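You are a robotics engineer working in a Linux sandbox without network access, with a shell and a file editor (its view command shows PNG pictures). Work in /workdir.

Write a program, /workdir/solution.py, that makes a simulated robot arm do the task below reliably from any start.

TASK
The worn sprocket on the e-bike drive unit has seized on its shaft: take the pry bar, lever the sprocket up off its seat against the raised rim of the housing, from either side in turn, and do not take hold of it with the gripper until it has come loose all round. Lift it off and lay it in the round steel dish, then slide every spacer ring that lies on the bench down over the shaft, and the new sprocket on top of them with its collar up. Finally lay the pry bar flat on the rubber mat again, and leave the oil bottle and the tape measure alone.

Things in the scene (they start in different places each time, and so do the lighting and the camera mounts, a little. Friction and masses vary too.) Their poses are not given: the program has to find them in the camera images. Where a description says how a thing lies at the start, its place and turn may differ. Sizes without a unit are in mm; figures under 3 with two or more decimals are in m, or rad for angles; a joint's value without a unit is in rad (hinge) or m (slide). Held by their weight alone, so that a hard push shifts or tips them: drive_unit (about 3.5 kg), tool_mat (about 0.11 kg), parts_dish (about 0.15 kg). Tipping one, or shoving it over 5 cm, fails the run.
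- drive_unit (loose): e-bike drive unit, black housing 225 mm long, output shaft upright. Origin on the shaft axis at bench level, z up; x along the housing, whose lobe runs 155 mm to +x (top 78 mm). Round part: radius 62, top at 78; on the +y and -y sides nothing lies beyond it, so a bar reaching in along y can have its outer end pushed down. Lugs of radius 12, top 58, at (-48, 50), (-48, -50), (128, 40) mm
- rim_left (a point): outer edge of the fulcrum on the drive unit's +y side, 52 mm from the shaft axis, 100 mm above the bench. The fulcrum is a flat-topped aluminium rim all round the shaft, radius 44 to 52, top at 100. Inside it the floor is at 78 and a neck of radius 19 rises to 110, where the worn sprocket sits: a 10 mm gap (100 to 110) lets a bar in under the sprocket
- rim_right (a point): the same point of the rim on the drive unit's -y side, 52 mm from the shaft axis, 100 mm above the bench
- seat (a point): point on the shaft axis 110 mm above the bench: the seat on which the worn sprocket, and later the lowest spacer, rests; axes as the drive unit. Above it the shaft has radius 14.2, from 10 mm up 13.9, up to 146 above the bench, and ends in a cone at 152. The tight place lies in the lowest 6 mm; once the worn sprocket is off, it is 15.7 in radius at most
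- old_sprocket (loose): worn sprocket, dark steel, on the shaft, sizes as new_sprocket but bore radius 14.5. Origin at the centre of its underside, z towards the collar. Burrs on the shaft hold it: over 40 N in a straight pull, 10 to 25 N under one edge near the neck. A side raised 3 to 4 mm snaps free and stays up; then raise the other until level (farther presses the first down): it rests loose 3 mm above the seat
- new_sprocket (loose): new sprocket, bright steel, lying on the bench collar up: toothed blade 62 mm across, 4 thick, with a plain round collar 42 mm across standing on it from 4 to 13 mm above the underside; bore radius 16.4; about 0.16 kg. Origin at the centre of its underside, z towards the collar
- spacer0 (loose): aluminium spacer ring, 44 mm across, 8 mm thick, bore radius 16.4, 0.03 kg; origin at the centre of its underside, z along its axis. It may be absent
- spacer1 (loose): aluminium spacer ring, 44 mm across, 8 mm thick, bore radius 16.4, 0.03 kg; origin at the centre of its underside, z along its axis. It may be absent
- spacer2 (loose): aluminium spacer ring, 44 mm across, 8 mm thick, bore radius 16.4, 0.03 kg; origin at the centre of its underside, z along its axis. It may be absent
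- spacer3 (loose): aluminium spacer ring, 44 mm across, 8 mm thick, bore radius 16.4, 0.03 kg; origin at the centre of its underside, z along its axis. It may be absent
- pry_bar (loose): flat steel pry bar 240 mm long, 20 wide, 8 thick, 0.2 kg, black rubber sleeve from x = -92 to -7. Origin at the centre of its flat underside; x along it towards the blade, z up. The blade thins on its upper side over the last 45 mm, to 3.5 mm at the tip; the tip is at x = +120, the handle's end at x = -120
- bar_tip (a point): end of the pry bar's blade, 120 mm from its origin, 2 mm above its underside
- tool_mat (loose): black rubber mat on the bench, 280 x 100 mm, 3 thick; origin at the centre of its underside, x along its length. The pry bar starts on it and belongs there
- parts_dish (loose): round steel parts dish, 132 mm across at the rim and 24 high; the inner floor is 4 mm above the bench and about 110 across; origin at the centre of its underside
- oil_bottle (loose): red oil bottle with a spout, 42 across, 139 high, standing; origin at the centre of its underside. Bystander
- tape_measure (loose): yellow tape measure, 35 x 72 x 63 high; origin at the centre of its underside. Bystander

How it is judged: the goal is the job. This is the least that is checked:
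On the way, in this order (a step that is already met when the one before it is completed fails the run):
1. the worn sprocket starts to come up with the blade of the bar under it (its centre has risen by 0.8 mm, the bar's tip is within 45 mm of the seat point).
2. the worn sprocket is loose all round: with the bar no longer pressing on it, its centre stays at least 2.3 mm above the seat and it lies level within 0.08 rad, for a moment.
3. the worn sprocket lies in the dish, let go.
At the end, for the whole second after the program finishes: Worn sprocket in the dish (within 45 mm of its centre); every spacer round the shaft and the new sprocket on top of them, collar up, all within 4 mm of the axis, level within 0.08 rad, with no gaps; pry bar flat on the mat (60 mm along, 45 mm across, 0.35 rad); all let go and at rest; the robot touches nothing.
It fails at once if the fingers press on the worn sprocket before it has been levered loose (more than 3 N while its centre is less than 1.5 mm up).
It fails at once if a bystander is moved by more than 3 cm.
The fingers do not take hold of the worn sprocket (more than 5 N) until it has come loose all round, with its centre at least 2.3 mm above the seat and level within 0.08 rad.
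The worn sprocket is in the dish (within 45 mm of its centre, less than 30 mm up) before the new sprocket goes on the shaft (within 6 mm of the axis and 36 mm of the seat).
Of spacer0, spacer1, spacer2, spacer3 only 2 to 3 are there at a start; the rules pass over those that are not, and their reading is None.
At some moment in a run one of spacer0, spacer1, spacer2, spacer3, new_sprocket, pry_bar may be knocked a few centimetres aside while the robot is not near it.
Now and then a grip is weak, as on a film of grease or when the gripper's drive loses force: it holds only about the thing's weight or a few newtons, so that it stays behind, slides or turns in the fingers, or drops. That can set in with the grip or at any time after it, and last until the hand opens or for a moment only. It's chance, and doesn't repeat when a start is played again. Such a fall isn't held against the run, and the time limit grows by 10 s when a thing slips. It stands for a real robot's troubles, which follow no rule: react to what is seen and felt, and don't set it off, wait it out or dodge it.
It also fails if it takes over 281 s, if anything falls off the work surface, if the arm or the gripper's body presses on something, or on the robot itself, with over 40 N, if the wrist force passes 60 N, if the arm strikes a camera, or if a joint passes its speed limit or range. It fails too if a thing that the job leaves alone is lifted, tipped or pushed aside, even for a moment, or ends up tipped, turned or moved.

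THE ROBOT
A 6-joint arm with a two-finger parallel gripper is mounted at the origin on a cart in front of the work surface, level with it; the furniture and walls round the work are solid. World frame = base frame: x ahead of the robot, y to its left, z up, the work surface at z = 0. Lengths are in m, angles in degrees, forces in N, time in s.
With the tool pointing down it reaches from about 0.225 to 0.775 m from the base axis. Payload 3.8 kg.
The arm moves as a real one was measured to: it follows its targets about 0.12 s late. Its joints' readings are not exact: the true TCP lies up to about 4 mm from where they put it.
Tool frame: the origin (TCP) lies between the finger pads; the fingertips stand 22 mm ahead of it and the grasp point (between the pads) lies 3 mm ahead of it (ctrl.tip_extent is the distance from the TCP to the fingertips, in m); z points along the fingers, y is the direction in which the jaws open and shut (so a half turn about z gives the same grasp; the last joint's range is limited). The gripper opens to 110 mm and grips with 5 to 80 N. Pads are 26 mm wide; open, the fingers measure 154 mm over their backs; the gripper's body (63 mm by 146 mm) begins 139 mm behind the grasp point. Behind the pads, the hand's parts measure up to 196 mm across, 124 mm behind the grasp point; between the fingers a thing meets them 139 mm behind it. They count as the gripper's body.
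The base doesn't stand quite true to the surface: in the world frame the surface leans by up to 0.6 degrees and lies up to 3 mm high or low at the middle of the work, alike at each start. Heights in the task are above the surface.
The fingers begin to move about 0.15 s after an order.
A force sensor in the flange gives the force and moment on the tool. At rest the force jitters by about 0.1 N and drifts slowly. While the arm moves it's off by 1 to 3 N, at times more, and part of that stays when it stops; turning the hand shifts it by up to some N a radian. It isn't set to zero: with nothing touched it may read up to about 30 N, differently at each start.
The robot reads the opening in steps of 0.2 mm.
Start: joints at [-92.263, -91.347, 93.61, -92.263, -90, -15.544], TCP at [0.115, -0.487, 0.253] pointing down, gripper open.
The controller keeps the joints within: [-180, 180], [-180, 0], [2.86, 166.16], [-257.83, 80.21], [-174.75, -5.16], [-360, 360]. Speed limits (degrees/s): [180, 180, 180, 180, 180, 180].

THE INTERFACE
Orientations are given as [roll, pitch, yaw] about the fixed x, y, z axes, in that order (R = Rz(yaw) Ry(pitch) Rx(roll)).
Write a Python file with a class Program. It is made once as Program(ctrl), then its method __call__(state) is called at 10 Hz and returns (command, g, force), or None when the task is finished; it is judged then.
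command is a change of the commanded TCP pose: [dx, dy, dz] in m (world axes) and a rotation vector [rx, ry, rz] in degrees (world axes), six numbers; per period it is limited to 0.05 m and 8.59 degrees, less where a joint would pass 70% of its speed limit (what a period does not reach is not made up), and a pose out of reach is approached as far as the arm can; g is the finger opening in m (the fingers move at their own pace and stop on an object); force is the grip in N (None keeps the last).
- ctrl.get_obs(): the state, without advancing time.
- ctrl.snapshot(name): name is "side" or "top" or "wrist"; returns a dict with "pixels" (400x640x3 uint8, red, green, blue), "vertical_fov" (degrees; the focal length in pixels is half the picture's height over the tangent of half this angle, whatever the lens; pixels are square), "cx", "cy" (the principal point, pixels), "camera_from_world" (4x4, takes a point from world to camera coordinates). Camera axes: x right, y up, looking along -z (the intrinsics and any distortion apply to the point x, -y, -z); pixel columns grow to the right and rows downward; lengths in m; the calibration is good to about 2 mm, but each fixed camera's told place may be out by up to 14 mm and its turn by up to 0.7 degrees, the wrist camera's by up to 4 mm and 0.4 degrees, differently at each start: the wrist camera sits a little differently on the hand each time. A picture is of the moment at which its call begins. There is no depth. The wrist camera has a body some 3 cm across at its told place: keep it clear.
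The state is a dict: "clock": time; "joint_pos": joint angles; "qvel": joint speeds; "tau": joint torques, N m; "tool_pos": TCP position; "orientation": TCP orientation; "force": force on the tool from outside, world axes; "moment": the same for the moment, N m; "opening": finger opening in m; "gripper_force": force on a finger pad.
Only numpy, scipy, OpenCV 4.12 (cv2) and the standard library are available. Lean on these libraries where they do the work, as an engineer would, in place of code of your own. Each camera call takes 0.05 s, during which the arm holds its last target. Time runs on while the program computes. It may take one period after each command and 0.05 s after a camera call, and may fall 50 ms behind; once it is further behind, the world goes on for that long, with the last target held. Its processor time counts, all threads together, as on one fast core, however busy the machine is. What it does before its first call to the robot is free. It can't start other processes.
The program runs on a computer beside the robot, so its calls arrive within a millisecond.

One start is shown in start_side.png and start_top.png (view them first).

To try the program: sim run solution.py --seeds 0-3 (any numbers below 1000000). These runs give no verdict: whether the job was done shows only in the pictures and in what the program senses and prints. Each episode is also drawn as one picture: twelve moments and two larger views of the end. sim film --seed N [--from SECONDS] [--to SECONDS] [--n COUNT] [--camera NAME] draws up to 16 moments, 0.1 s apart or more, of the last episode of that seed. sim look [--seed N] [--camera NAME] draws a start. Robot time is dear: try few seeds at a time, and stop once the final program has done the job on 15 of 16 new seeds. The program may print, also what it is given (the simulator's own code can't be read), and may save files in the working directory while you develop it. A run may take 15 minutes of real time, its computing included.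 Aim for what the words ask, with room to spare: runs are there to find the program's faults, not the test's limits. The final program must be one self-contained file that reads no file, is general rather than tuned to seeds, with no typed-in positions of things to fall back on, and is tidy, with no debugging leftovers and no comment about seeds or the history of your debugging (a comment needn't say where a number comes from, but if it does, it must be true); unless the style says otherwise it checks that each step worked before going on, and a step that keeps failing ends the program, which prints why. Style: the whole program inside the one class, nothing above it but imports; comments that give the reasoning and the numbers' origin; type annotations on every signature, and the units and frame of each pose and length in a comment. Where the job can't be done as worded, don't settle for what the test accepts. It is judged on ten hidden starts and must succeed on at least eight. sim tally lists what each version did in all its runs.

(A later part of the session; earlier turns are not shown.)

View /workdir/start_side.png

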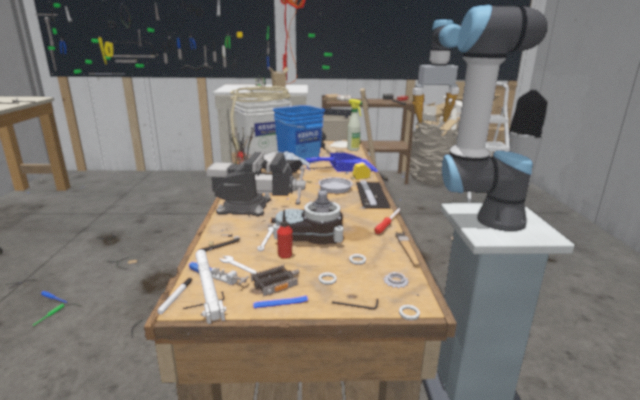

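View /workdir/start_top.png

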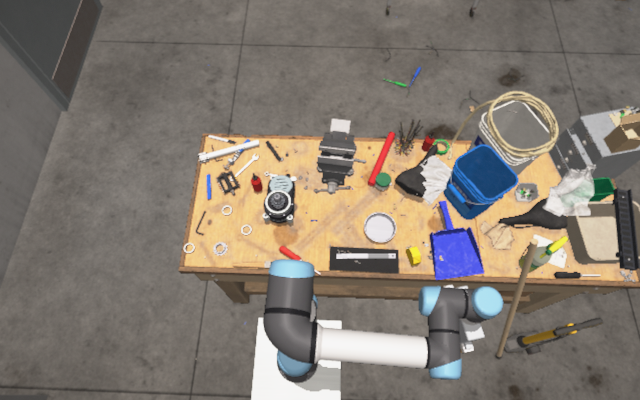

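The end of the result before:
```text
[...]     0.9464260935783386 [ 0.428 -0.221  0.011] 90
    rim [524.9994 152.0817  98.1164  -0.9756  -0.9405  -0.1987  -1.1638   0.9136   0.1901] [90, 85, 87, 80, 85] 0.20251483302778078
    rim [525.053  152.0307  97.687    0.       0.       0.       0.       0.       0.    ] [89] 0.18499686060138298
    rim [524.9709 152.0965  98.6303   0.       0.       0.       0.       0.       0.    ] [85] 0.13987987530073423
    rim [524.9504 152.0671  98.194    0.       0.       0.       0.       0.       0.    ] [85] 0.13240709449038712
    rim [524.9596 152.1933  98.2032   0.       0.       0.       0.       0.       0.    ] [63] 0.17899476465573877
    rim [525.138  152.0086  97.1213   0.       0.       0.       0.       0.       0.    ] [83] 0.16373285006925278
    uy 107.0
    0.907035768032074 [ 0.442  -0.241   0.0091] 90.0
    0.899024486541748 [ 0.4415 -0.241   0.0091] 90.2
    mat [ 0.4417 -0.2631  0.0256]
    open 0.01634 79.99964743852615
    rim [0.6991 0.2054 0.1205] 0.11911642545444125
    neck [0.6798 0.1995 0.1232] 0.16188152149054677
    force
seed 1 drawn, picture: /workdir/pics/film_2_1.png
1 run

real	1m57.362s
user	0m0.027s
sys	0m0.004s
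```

```bash
cd /workdir; cat > t.py <<'E'
import pickle,numpy as np,cv2,sys
np.set_printoptions(precision=3,suppress=True,linewidth=220)
def load(n): return pickle.load(open('d/r_%s.pkl'%n,'rb'))
def mont(s,idx,cols=3,sc=1,out='m.png',crop=None):
    ims=[]
    for i in idx:
        im=np.ascontiguousarray(s[i]['pixels'][...,::-1])
        if crop: im=im[crop[1]:crop[3],crop[0]:crop[2]]
        im=cv2.resize(im,None,fx=sc,fy=sc,interpolation=cv2.INTER_CUBIC); cv2.putText(im,'%d t=%.1f %s'%(i,s[i]['st']['clock'],s[i]['tag'][-40:]),(3,14),0,.5,(0,255,0)); ims.append(im)
    while len(ims)%cols: ims.append(ims[0]*0)
    cv2.imwrite(out,np.vstack([np.hstack(ims[i:i+cols]) for i in range(0,len(ims),cols)]))
def show(l,t0,t1,k=1):
    L=[x for x in l if t0<=x['clock']<=t1]; z=np.r_[L[0]['force'],L[0]['moment']]
    for x in L[::k]:
        w=np.r_[x['force'],x['moment']]-z
        print('%.1f'%x['clock'],x['tag'][-22:],(x['tool_pos']*1000).round(1),'e',((x['tool_pos']-x['cmd'][:3])*1000).round(1),'p%.1f'%x['cmd'][4],w[:3].round(1),w[3:].round(2),'o%.1f g%.0f'%(x['opening']*1000,x['gripper_force']))
E
python3 -c "
from t import *
l,s=load('01423'); mont(s,range(1,len(s))); show(l,17,23); print(); show(l,28.5,40)"
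```

View /workdir/m.png

```text
17.0 wait [ 441.7 -263.2   25.4] e [ 0.2 -0.2  0.6] p0.0 [0. 0. 0.] [0. 0. 0.] o40.1 g6
17.1 wait [ 441.8 -263.2   25.3] e [ 0.2 -0.2  0.6] p0.0 [-0.3  0.3  0.5] [0.1  0.12 0.  ] o40.1 g6
17.2 wait [ 441.8 -263.2   25.3] e [ 0.2 -0.2  0.6] p0.0 [-0.2  0.   0.5] [0.1  0.14 0.  ] o40.1 g6
17.3 wait [ 441.8 -263.2   25.3] e [ 0.2 -0.2  0.6] p0.0 [-0.7  0.5  0.5] [ 0.11  0.13 -0.01] o40.1 g6
17.4 move [ 441.8 -263.2   25.4] e [ 0.1 -0.1 -0.2] p0.0 [ 0.1 -0.3 -1.6] [-0.02 -0.01  0.  ] o40.1 g5
17.5 move [ 441.7 -263.1   25.9] e [ 0.   0.  -0.7] p0.0 [ 1.7 -1.4 -8.3] [-0.44 -0.47  0.01] o40.1 g2
17.6 move/wait [ 441.7 -263.1   26.4] e [-0.   0.  -0.2] p0.0 [  3.1  -2.7 -11.3] [-0.88 -0.95  0.  ] o40.1 g0
17.7 move/wait [ 441.7 -263.1   26.6] e [ 0. -0. -0.] p0.0 [  3.   -2.3 -11.8] [-0.87 -0.93  0.  ] o40.1 g0
17.8 move/wait [ 441.7 -263.1   26.6] e [-0.  0. -0.] p0.0 [  2.7  -2.4 -11.8] [-0.87 -0.93 -0.01] o40.1 g0
17.9 wait [ 441.7 -263.1   26.6] e [-0. -0.  0.] p0.0 [  3.   -2.3 -11.9] [-0.87 -0.94 -0.01] o40.1 g0
18.0 wait [ 441.7 -263.1   26.6] e [-0.  0.  0.] p0.0 [  3.   -2.2 -11.4] [-0.87 -0.94 -0.  ] o31.0 g0
18.1 wait [ 441.6 -263.1   26.6] e [-0.  0.  0.] p0.0 [  2.7  -2.4 -11.3] [-0.85 -0.79 -0.  ] o16.3 g80
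18.2 wait [ 441.6 -263.1   26.6] e [-0.1 -0.   0. ] p0.0 [  2.6  -2.4 -11.3] [-0.85 -0.79 -0.  ] o16.3 g80
18.3 wait [ 441.6 -263.1   26.6] e [-0.  0.  0.] p0.0 [  2.5  -2.3 -11.3] [-0.84 -0.79 -0.02] o16.3 g80
18.4 wait [ 441.6 -263.1   26.6] e [-0.1  0.  -0. ] p0.0 [  2.8  -2.4 -11.5] [-0.85 -0.78 -0.  ] o16.3 g80
18.5 wait [ 441.6 -263.1   26.7] e [-0.  0.  0.] p0.0 [  2.4  -2.5 -11.2] [-0.85 -0.79 -0.  ] o16.3 g80
18.6 wait [ 441.6 -263.1   26.6] e [-0.  0.  0.] p0.0 [  2.3  -2.3 -11.3] [-0.84 -0.79 -0.02] o16.3 g80
18.7 wait [ 441.6 -263.1   26.6] e [-0. -0. -0.] p0.0 [  2.6  -2.2 -11.3] [-0.84 -0.8  -0.01] o16.3 g80
18.8 wait [ 441.6 -263.1   26.6] e [-0.1 -0.   0. ] p0.0 [  2.5  -2.6 -11.4] [-0.84 -0.79 -0.  ] o16.3 g80
18.9 wait [ 441.6 -263.1   26.7] e [-0. -0.  0.] p0.0 [  2.6  -2.5 -11.2] [-0.84 -0.8  -0.  ] o16.3 g80
19.0 wait [ 441.6 -263.1   26.6] e [-0.1  0.  -0. ] p0.0 [  2.6  -2.4 -11.4] [-0.86 -0.79 -0.01] o16.3 g80
19.1 move [ 441.5 -263.    27.2] e [-0.2  0.1 -3.6] p0.0 [  2.8  -2.9 -14.4] [-0.92 -0.95  0.01] o16.3 g80
19.2 move [ 441.4 -262.9   31.7] e [ -0.3   0.3 -11.4] p0.0 [  3.8  -2.8 -14.5] [-0.9  -0.93  0.01] o16.3 g80
19.4 move [ 441.4 -262.9   43.1] e [ -0.3   0.2 -19.3] p0.0 [  3.2  -2.5 -15.4] [-0.91 -0.94  0.01] o16.3 g80
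19.4 move [ 441.6 -263.1   61.1] e [ -0.1   0.1 -25.5] p0.0 [  3.3  -3.5 -14.2] [-0.91 -0.94  0.  ] o16.3 g80
19.6 move [ 441.8 -263.2   84.2] e [  0.1  -0.1 -29.1] p0.0 [  3.5  -2.9 -14.6] [-0.92 -0.95  0.01] o16.3 g80
19.6 move [ 441.9 -263.4  110.2] e [  0.3  -0.3 -29.9] p0.0 [  2.2  -3.1 -13.2] [-0.92 -0.94  0.02] o16.3 g80
19.8 move [ 442.  -263.5  136.5] e [  0.4  -0.4 -27.8] p0.0 [  2.9  -4.  -13.2] [-0.93 -0.94  0.01] o16.3 g80
19.9 move [ 442.  -263.5  160.4] e [  0.3  -0.4 -23. ] p0.0 [  3.3  -3.  -13.5] [-0.9  -0.96  0.01] o16.3 g80
19.9 move [ 442.  -263.4  179.8] e [  0.3  -0.3 -15.9] p0.0 [  3.2  -2.6 -12.8] [-0.91 -0.94  0.01] o16.3 g80
20.1 move [ 441.9 -263.3  192.7] e [ 0.2 -0.2 -7.3] p0.0 [  2.4  -2.7 -12.7] [-0.91 -0.95 -0.01] o16.3 g80
20.1 move/wait [ 441.8 -263.2  198.4] e [ 0.1 -0.1 -1.6] p0.0 [  2.9  -2.5 -12.9] [-0.9  -0.94  0.01] o16.3 g80
20.2 move/wait [ 441.7 -263.1  199.6] e [-0.  -0.  -0.4] p0.0 [  3.2  -2.8 -13.7] [-0.91 -0.93  0.01] o16.3 g80
20.4 move/wait [ 441.6 -263.1  199.8] e [-0.   0.  -0.2] p0.0 [  3.2  -2.9 -14. ] [-0.91 -0.96 -0.  ] o16.3 g80
20.5 move [ 441.8 -262.7  199.8] e [-1.1 -1.7 -0.2] p0.0 [  3.  -3. -14.] [-0.96 -0.92  0.01] o16.3 g80
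20.6 move [ 443.1 -260.3  199.9] e [-3.3 -5.8 -0.1] p0.0 [  2.1  -4.  -13.7] [-1.03 -0.89  0.01] o16.3 g80
20.7 move [ 446.5 -254.2  199.8] e [ -5.8 -10.5  -0.2] p0.0 [  3.2  -3.4 -12.7] [-1.05 -0.88  0.  ] o16.3 g80
20.8 move [ 452.2 -244.   199.8] e [ -8.2 -15.   -0.2] p0.0 [  2.5  -4.5 -13.7] [-1.04 -0.87  0.  ] o16.3 g80
20.9 move [ 460.1 -229.9  199.8] e [-10.5 -19.3  -0.2] p0.0 [  1.4  -5.7 -14.2] [-1.02 -0.87 -0.  ] o16.3 g80
21.0 move [ 470.  -212.   199.8] e [-12.5 -23.2  -0.2] p0.0 [  1.7  -3.  -13.6] [-1.01 -0.87 -0.01] o16.3 g80
21.1 move [ 481.8 -190.7  199.8] e [-14.4 -26.8  -0.2] p0.0 [  1.7  -4.  -13.9] [-1.   -0.88 -0.02] o16.3 g80
21.2 move [ 495.2 -166.4  199.9] e [-15.9 -29.8  -0.1] p0.0 [  0.5  -3.5 -15.2] [-0.99 -0.89 -0.03] o16.3 g80
21.3 move [ 510.1 -139.6  199.9] e [-17.2 -32.3  -0.1] p0.0 [  1.7  -4.8 -13.2] [-0.98 -0.87 -0.04] o16.3 g80
21.4 move [ 526.1 -110.7  200. ] e [-18.1 -34.2  -0. ] p0.0 [ -0.2  -6.6 -13.2] [-0.97 -0.89 -0.05] o16.3 g80
21.5 move [542.9 -80.3 200. ] e [-18.7 -35.4  -0. ] p0.0 [ -0.2  -5.8 -14.6] [-0.95 -0.89 -0.06] o16.3 g80
21.6 move [560.1 -49.  200.1] e [-19.  -36.    0.1] p0.0 [ -1.8  -7.1 -13.5] [-0.93 -0.89 -0.07] o16.3 g80
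21.7 move [577.6 -17.2 200.1] e [-18.9 -35.9   0.1] p0.0 [  0.4  -6.7 -12.4] [-0.91 -0.88 -0.08] o16.3 g80
21.8 move [595.   14.4 200.1] e [-18.5 -35.1   0.1] p0.0 [  0.6  -6.4 -12.3] [-0.91 -0.9  -0.08] o16.3 g80
21.9 move [611.8  45.2 200.1] e [-17.8 -33.7   0.1] p0.0 [ -1.5  -8.8 -13.1] [-0.9  -0.9  -0.09] o16.3 g80
22.0 move [627.9  74.6 200.1] e [-16.7 -31.5   0.1] p0.0 [  0.   -8.2 -14. ] [-0.9  -0.92 -0.09] o16.3 g80
22.1 move [642.9 102.1 200.1] e [-15.3 -28.8   0.1] p0.0 [  0.9  -7.5 -13.3] [-0.88 -0.91 -0.09] o16.3 g80
22.2 move [656.6 127.1 200. ] e [-13.6 -25.6   0. ] p0.0 [  1.2  -9.2 -13.2] [-0.88 -0.92 -0.12] o16.3 g80
22.3 move [668.6 149.3 199.9] e [-11.7 -21.9  -0.1] p0.0 [  1.9  -9.  -13.1] [-0.85 -0.93 -0.1 ] o16.3 g80
22.4 move [678.8 168.2 199.9] e [ -9.6 -17.7  -0.1] p0.0 [  0.7  -8.9 -13.7] [-0.84 -0.94 -0.1 ] o16.3 g80
22.5 move [687.  183.3 199.8] e [ -7.2 -13.3  -0.2] p0.0 [  0.4 -10.  -12.9] [-0.84 -0.94 -0.09] o16.3 g80
22.6 move [693.1 194.5 199.8] e [-4.8 -8.7 -0.2] p0.0 [  1.6  -8.8 -13.1] [-0.85 -0.95 -0.09] o16.3 g80
22.7 move [696.8 201.4 199.8] e [-2.2 -3.9 -0.2] p0.0 [  1.7 -10.5 -13.5] [-0.84 -0.96 -0.1 ] o16.3 g80
22.8 move/wait [698.5 204.5 199.7] e [-0.6 -0.8 -0.3] p0.0 [  1.5  -9.8 -13.3] [-0.88 -0.92 -0.1 ] o16.3 g80
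22.9 move/wait [698.9 205.2 199.7] e [-0.2 -0.1 -0.3] p0.0 [  1.9 -10.2 -13.1] [-0.95 -0.91 -0.09] o16.3 g80
23.0 move/wait [699.  205.3 199.8] e [-0.1  0.  -0.2] p0.0 [  1.4 -10.3 -13.1] [-0.96 -0.9  -0.1 ] o16.3 g80

28.5 probe [684.3 200.9 123.1] e [0.6 0.2 0.1] p0.0 [0. 0. 0.] [0. 0. 0.] o15.8 g80
28.6 probe [683.8 200.7 123.1] e [0.5 0.2 0. ] p0.0 [-0.1 -0.2 -0.1] [-0.01 -0.01 -0.  ] o15.8 g80
28.7 probe [683.3 200.5 123. ] e [0.5 0.1 0. ] p0.0 [-0.2 -0.1 -0.8] [-0.01 -0.    0.  ] o15.8 g80
28.8 probe [682.9 200.4 123. ] e [0.5 0.2 0. ] p0.0 [-0.3  0.1 -0.3] [-0.01 -0.    0.  ] o15.8 g80
28.9 probe [682.4 200.3 123.1] e [0.5 0.2 0.1] p0.0 [-0.1  0.5 -0.6] [-0.01  0.01  0.02] o15.8 g80
29.0 probe [681.9 200.1 123.1] e [0.6 0.2 0.1] p0.0 [ 0.1  0.6 -0.3] [-0.   -0.    0.03] o15.8 g80
29.1 probe [681.4 200.  123.1] e [0.5 0.2 0.1] p0.0 [-0.   0.7 -0.8] [ 0.   -0.01  0.02] o15.8 g80
29.2 probe [681.  199.8 123.1] e [0.6 0.2 0.1] p0.0 [ 0.1  0.6 -0.4] [ 0.   -0.01  0.01] o15.8 g80
29.3 probe [680.5 199.7 123.1] e [0.6 0.2 0.1] p0.0 [-0.4  0.6 -0.6] [-0.01  0.    0.02] o15.8 g80
29.4 probe [680.  199.6 123.1] e [0.6 0.2 0.1] p0.0 [-0.2  0.7 -0.6] [ 0.04 -0.13  0.02] o15.8 g80
29.5 probe [679.8 199.5 123.2] e [0.8 0.2 0.2] p0.0 [ 2.6  1.5 -0.3] [ 0.31 -1.01  0.01] o15.8 g80
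29.6 wait [679.7 199.4 123.4] e [0.7 0.2 0.4] p0.0 [ 4.6  1.9 -0.1] [ 0.5 -1.6  0. ] o15.8 g80
29.7 wait [679.6 199.4 123.4] e [0.6 0.2 0.4] p0.0 [ 4.9  2.  -0.5] [ 0.55 -1.74  0.  ] o15.8 g80
29.8 wait [679.6 199.4 123.4] e [0.6 0.2 0.4] p0.0 [ 5.   1.9 -0.2] [ 0.55 -1.75  0.  ] o15.8 g80
29.9 move [679.7 199.4 123.3] e [-0.   0.   0.8] p0.0 [ 3.8  1.7 -0.3] [ 0.44 -1.35 -0.01] o15.8 g80
30.0 move [680.  199.5 122.7] e [-1.1 -0.3  1.3] p0.0 [-0.2  0.6  0.1] [ 0.05  0.03 -0.03] o15.8 g80
30.1 move [680.7 199.7 121.6] e [-1.  -0.3  0.8] p0.0 [-2.2  0.   0.9] [-0.12  0.47 -0.01] o15.8 g80
30.2 move/wait [681.4 199.9 121. ] e [-0.3 -0.1  0.2] p0.0 [-1.9  0.1  0.7] [-0.15  0.5   0.  ] o15.8 g80
30.3 move/wait [681.5 200.  120.9] e [-0.2 -0.1  0.1] p0.0 [-1.8  0.3  1.1] [-0.16  0.53 -0.  ] o15.8 g80
30.4 move/wait [681.6 200.  120.9] e [-0.1 -0.   0.1] p0.0 [-1.8  0.5  0.8] [-0.17  0.55  0.  ] o15.8 g80
30.6  [681.6 200.  120.9] e [-0.1 -0.   0.1] p0.0 [-1.8  0.5  0.9] [-0.17  0.57 -0.01] o15.8 g80
30.7  [681.6 200.  120.8] e [-0.3 -0.1  0.9] p0.5 [-2.   0.5  1. ] [-0.18  0.56 -0.  ] o15.8 g80
30.8  [681.8 200.  120. ] e [-0.3 -0.1  1.2] p1.0 [-1.7 -0.3  1.6] [-0.17  0.53  0.01] o15.8 g80
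30.9  [681.9 200.1 119.1] e [-0.3 -0.1  1.2] p1.5 [-1.7 -0.4  1.3] [-0.18  0.5  -0.  ] o15.8 g80
31.0  [682.1 200.1 118.1] e [-0.3 -0.1  1.2] p2.0 [-1.5 -0.5  1.4] [-0.17  0.47  0.  ] o15.8 g80
31.1  [682.2 200.2 117.1] e [-0.2 -0.1  1.2] p2.5 [-1.2 -0.1  1. ] [-0.16  0.45  0.01] o15.8 g80
31.2  [682.4 200.2 116.1] e [-0.2 -0.1  1.2] p3.0 [-1.6  0.4  1.6] [-0.15  0.41 -0.  ] o15.8 g80
31.3  [682.5 200.3 115.2] e [-0.2 -0.1  1.2] p3.5 [-1.5 -0.6  1.5] [-0.15  0.37 -0.  ] o15.8 g80
31.4  [682.6 200.3 114.2] e [-0.2 -0.1  1.2] p4.0 [-1.5 -0.4  1.7] [-0.14  0.34  0.  ] o15.8 g80
31.5  [682.8 200.4 113.1] e [-0.2 -0.1  1.1] p4.5 [-1.8 -0.5  1.9] [-0.14  0.33 -0.  ] o15.8 g80
31.6  [682.9 200.5 112.2] e [-0.2 -0.   1.2] p5.0 [-1.9 -0.   1.6] [-0.12  0.32 -0.  ] o15.8 g80
31.7  [683.  200.5 111.2] e [-0.2 -0.1  1.2] p5.5 [-2.  -0.1  1.7] [-0.12  0.28  0.  ] o15.8 g80
31.8  [683.1 200.5 110.3] e [-0.2 -0.   1.2] p6.0 [-1.7  0.2  1.6] [-0.1   0.26  0.01] o15.8 g80
31.9  [683.2 200.5 109.3] e [-0.1 -0.1  1.2] p6.5 [-1.4 -0.   1.4] [-0.1   0.23  0.02] o15.8 g80
32.0  [683.2 200.5 108.3] e [-0.2 -0.   1.3] p7.0 [-1.1  0.1  1.9] [-0.1   0.19  0.01] o15.8 g80
32.1  [683.3 200.5 107.3] e [-0.1 -0.1  1.2] p7.5 [-1.2  0.1  1.4] [-0.09  0.17  0.01] o15.8 g80
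32.2  [683.4 200.5 106.3] e [-0.1 -0.1  1.2] p8.0 [-1.4 -0.2  1.8] [-0.1   0.16  0.01] o15.8 g80
32.3  [683.4 200.6 105.3] e [-0.1 -0.1  1.2] p8.5 [-1.1 -0.1  2.3] [-0.08  0.13  0.  ] o15.8 g80
32.4  [683.5 200.6 104.4] e [-0.1 -0.1  1.3] p9.0 [-0.9  0.2  2. ] [-0.1   0.08  0.01] o15.8 g80
32.5  [683.5 200.6 103.4] e [-0.1 -0.   1.3] p9.5 [-1.3  0.3  2.4] [-0.11  0.06  0.02] o15.8 g80
32.6  [683.6 200.6 102.4] e [-0.1 -0.   1.3] p10.0 [-1.  -0.3  2.2] [-0.11  0.05  0.02] o15.8 g80
32.7  [683.6 200.6 101.5] e [-0.  -0.   0.8] p10.2 [-1.1  0.1  3. ] [-0.11  0.04  0.01] o15.8 g80
32.8  [683.6 200.6 100.9] e [-0.  -0.1  0.7] p10.4 [-1.   0.4  2.9] [-0.11  0.03  0.03] o15.8 g80
32.9  [683.6 200.6 100.5] e [-0.  -0.   0.7] p10.6 [-0.6  0.4  2.9] [-0.11  0.    0.04] o15.8 g80
33.0  [683.6 200.6 100.2] e [-0.  -0.   0.7] p10.8 [-1.1  0.1  3.3] [-0.11 -0.01  0.04] o15.8 g80
33.1  [683.6 200.6  99.8] e [-0.  -0.   0.7] p11.0 [-1.1  0.2  2.9] [-0.12 -0.03  0.04] o15.8 g80
33.2  [683.6 200.6  99.3] e [ 0.  -0.1  0.7] p11.2 [-0.8 -0.1  3.3] [-0.12 -0.03  0.04] o15.8 g80
33.3  [683.6 200.6  99. ] e [-0.  -0.   0.7] p11.4 [-0.5  0.2  3.5] [-0.12 -0.06  0.03] o15.8 g80
33.4  [683.6 200.6  98.6] e [-0.   0.   0.7] p11.6 [-0.8 -0.2  3. ] [-0.12 -0.07  0.01] o15.8 g80
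33.5  [683.6 200.6  98.2] e [ 0.  -0.1  0.7] p11.8 [-0.8  0.3  3.2] [-0.13 -0.08  0.03] o15.8 g80
33.6  [683.6 200.6  97.8] e [ 0.  -0.1  0.7] p12.0 [-1.   0.2  2.8] [-0.1  -0.12  0.03] o15.8 g80
33.7  [683.6 200.6  97.4] e [ 0.  -0.   0.7] p12.2 [-0.5  0.5  3. ] [-0.09 -0.12  0.04] o15.8 g80
33.8  [683.6 200.6  97. ] e [ 0.  -0.   0.7] p12.4 [-0.2  0.2  3. ] [-0.1  -0.13  0.05] o15.8 g80
33.9  [683.6 200.6  96.6] e [ 0.  -0.   0.7] p12.6 [-0.4  0.3  3. ] [-0.1  -0.14  0.04] o15.8 g80
34.0  [683.6 200.6  96.2] e [ 0.  -0.1  0.7] p12.8 [ 0.1 -0.2  2.8] [-0.06 -0.2   0.04] o15.8 g80
34.1  [683.6 200.6  95.7] e [ 0.  -0.1  0.6] p13.0 [-0.1  0.3  2.7] [-0.08 -0.21  0.03] o15.8 g80
34.2  [683.6 200.6  95.4] e [ 0.  -0.1  0.7] p13.2 [-0.2  0.2  2.8] [-0.08 -0.24  0.04] o15.8 g80
34.3  [683.6 200.6  95. ] e [ 0.1 -0.   0.7] p13.4 [-0.2 -0.   3.1] [-0.07 -0.24  0.04] o15.8 g80
34.4  [683.5 200.6  94.6] e [ 0.  -0.   0.7] p13.6 [-0.1  0.1  2.7] [-0.07 -0.23  0.04] o15.8 g80
34.5  [683.5 200.6  94.2] e [ 0.  -0.   0.7] p13.8 [0.4 0.1 2.9] [-0.05 -0.29  0.04] o15.8 g80
34.6  [683.5 200.6  93.8] e [ 0.  -0.   0.7] p14.0 [0.1 0.3 3.1] [-0.05 -0.3   0.05] o15.8 g80
34.7  [683.5 200.5  93.4] e [ 0.  -0.   0.7] p14.2 [0.1 0.2 3.1] [-0.03 -0.32  0.04] o15.8 g80
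34.8  [683.4 200.6  93. ] e [ 0.  -0.   0.6] p14.4 [ 0.5 -0.1  2.4] [ 0.   -0.37  0.03] o15.8 g80
34.9  [683.4 200.5  92.5] e [ 0.  -0.   0.6] p14.6 [0.7 0.1 2.2] [ 0.03 -0.38  0.04] o15.8 g80
35.0  [683.4 200.5  92.2] e [ 0.1 -0.   0.6] p14.8 [ 0.5 -0.2  2.8] [ 0.03 -0.39  0.03] o15.8 g80
35.1  [683.4 200.5  91.8] e [ 0.  -0.   0.6] p15.0 [0.5 0.5 2.9] [ 0.03 -0.4   0.04] o15.8 g80
35.2  [683.3 200.5  91.4] e [ 0.  -0.   0.6] p15.2 [0.4 0.5 2.7] [ 0.03 -0.42  0.05] o15.8 g80
35.3  [683.3 200.5  91. ] e [ 0.1 -0.   0.6] p15.4 [0.4 0.7 2.7] [ 0.04 -0.42  0.04] o15.8 g80
35.4  [683.3 200.5  90.6] e [ 0.1 -0.   0.6] p15.6 [0.2 0.5 2.5] [ 0.03 -0.43  0.04] o15.8 g80
35.5  [683.3 200.5  90.2] e [ 0.1 -0.   0.6] p15.8 [ 0.5 -0.   2.7] [ 0.04 -0.46  0.04] o15.8 g80
35.6  [683.3 200.5  89.8] e [ 0.1 -0.   0.6] p16.0 [0.4 0.2 2.6] [ 0.06 -0.47  0.03] o15.8 g80
35.7  [683.2 200.5  89.4] e [ 0.1 -0.   0.6] p16.2 [0.7 0.4 2.8] [ 0.05 -0.47  0.04] o15.8 g80
35.8  [683.2 200.5  89. ] e [ 0.1 -0.   0.6] p16.4 [0.4 0.8 2.8] [ 0.05 -0.5   0.05] o15.8 g80
35.9  [683.1 200.5  88.6] e [0.1 0.  0.6] p16.6 [0.5 0.7 2.7] [ 0.09 -0.52  0.04] o15.8 g80
36.0  [683.1 200.5  88.2] e [0.1 0.  0.6] p16.8 [0.4 0.4 2.6] [ 0.08 -0.52  0.06] o15.8 g80
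36.1  [683.  200.4  87.8] e [ 0.1 -0.   0.6] p17.0 [0.5 0.7 2.4] [ 0.08 -0.53  0.04] o15.8 g80
36.2  [683.  200.5  87.4] e [0.1 0.  0.6] p17.2 [0.2 0.6 2.3] [ 0.08 -0.54  0.06] o15.8 g80
36.3  [683.  200.4  87. ] e [0.1 0.  0.6] p17.4 [0.3 0.9 2.5] [ 0.09 -0.56  0.04] o15.8 g80
36.4  [682.9 200.4  86.6] e [ 0.1 -0.   0.6] p17.6 [0.8 0.4 2.9] [ 0.09 -0.57  0.04] o15.8 g80
36.5  [682.9 200.4  86.3] e [0.1 0.  0.7] p17.8 [1.1 0.7 3.6] [ 0.08 -0.48  0.04] o15.8 g80
36.6  [682.9 200.4  86. ] e [0.2 0.  0.8] p18.0 [1.2 0.6 5.2] [ 0.09 -0.39  0.03] o15.8 g80
36.7  [683.  200.4  85.8] e [0.2 0.  1. ] p18.2 [1.2 0.8 7.3] [ 0.08 -0.28  0.02] o15.8 g80
36.8  [683.  200.4  85.6] e [0.3 0.1 1.2] p18.4 [1.4 1.  8.6] [ 0.07 -0.19  0.01] o15.8 g80
36.9  [683.  200.4  85.4] e [0.4 0.1 1.4] p18.6 [ 1.7  0.8 10.6] [ 0.03 -0.15  0.01] o15.8 g80
37.0  [683.  200.4  85.3] e [0.5 0.1 1.6] p18.8 [ 1.9  1.  12.7] [ 0.04  0.   -0.01] o15.8 g80
37.1  [683.1 200.4  85.1] e [0.6 0.1 1.8] p19.0 [ 2.5  1.4 14.9] [ 0.    0.09 -0.02] o15.8 g80
37.2  [683.1 200.4  84.8] e [0.7 0.1 2. ] p19.2 [ 3.3  1.6 16. ] [-0.04  0.12 -0.01] o15.8 g80
37.3  [683.2 200.4  84.6] e [0.8 0.1 2.1] p19.4 [ 3.4  1.9 16.9] [ 0.    0.12 -0.03] o15.8 g80
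37.4  [683.1 200.4  84.4] e [0.8 0.2 2.3] p19.6 [ 4.1  2.4 18.7] [-0.01  0.23 -0.05] o15.8 g80
37.5  [683.2 200.4  84.1] e [0.9 0.2 2.5] p19.8 [ 4.2  2.7 19.9] [-0.02  0.27 -0.05] o15.8 g80
37.6  [683.2 200.4  83.8] e [0.9 0.2 2.5] p20.0 [ 4.6  2.8 20.9] [ 0.01  0.28 -0.08] o15.8 g80
37.7  [683.2 200.4  83.6] e [1.  0.2 2.7] p20.2 [ 4.8  2.9 21.1] [ 0.05  0.21 -0.09] o15.8 g80
37.8  [683.2 200.4  83.3] e [1.1 0.2 2.8] p20.4 [ 5.3  3.4 23.3] [ 0.02  0.34 -0.11] o16.0 g80
```

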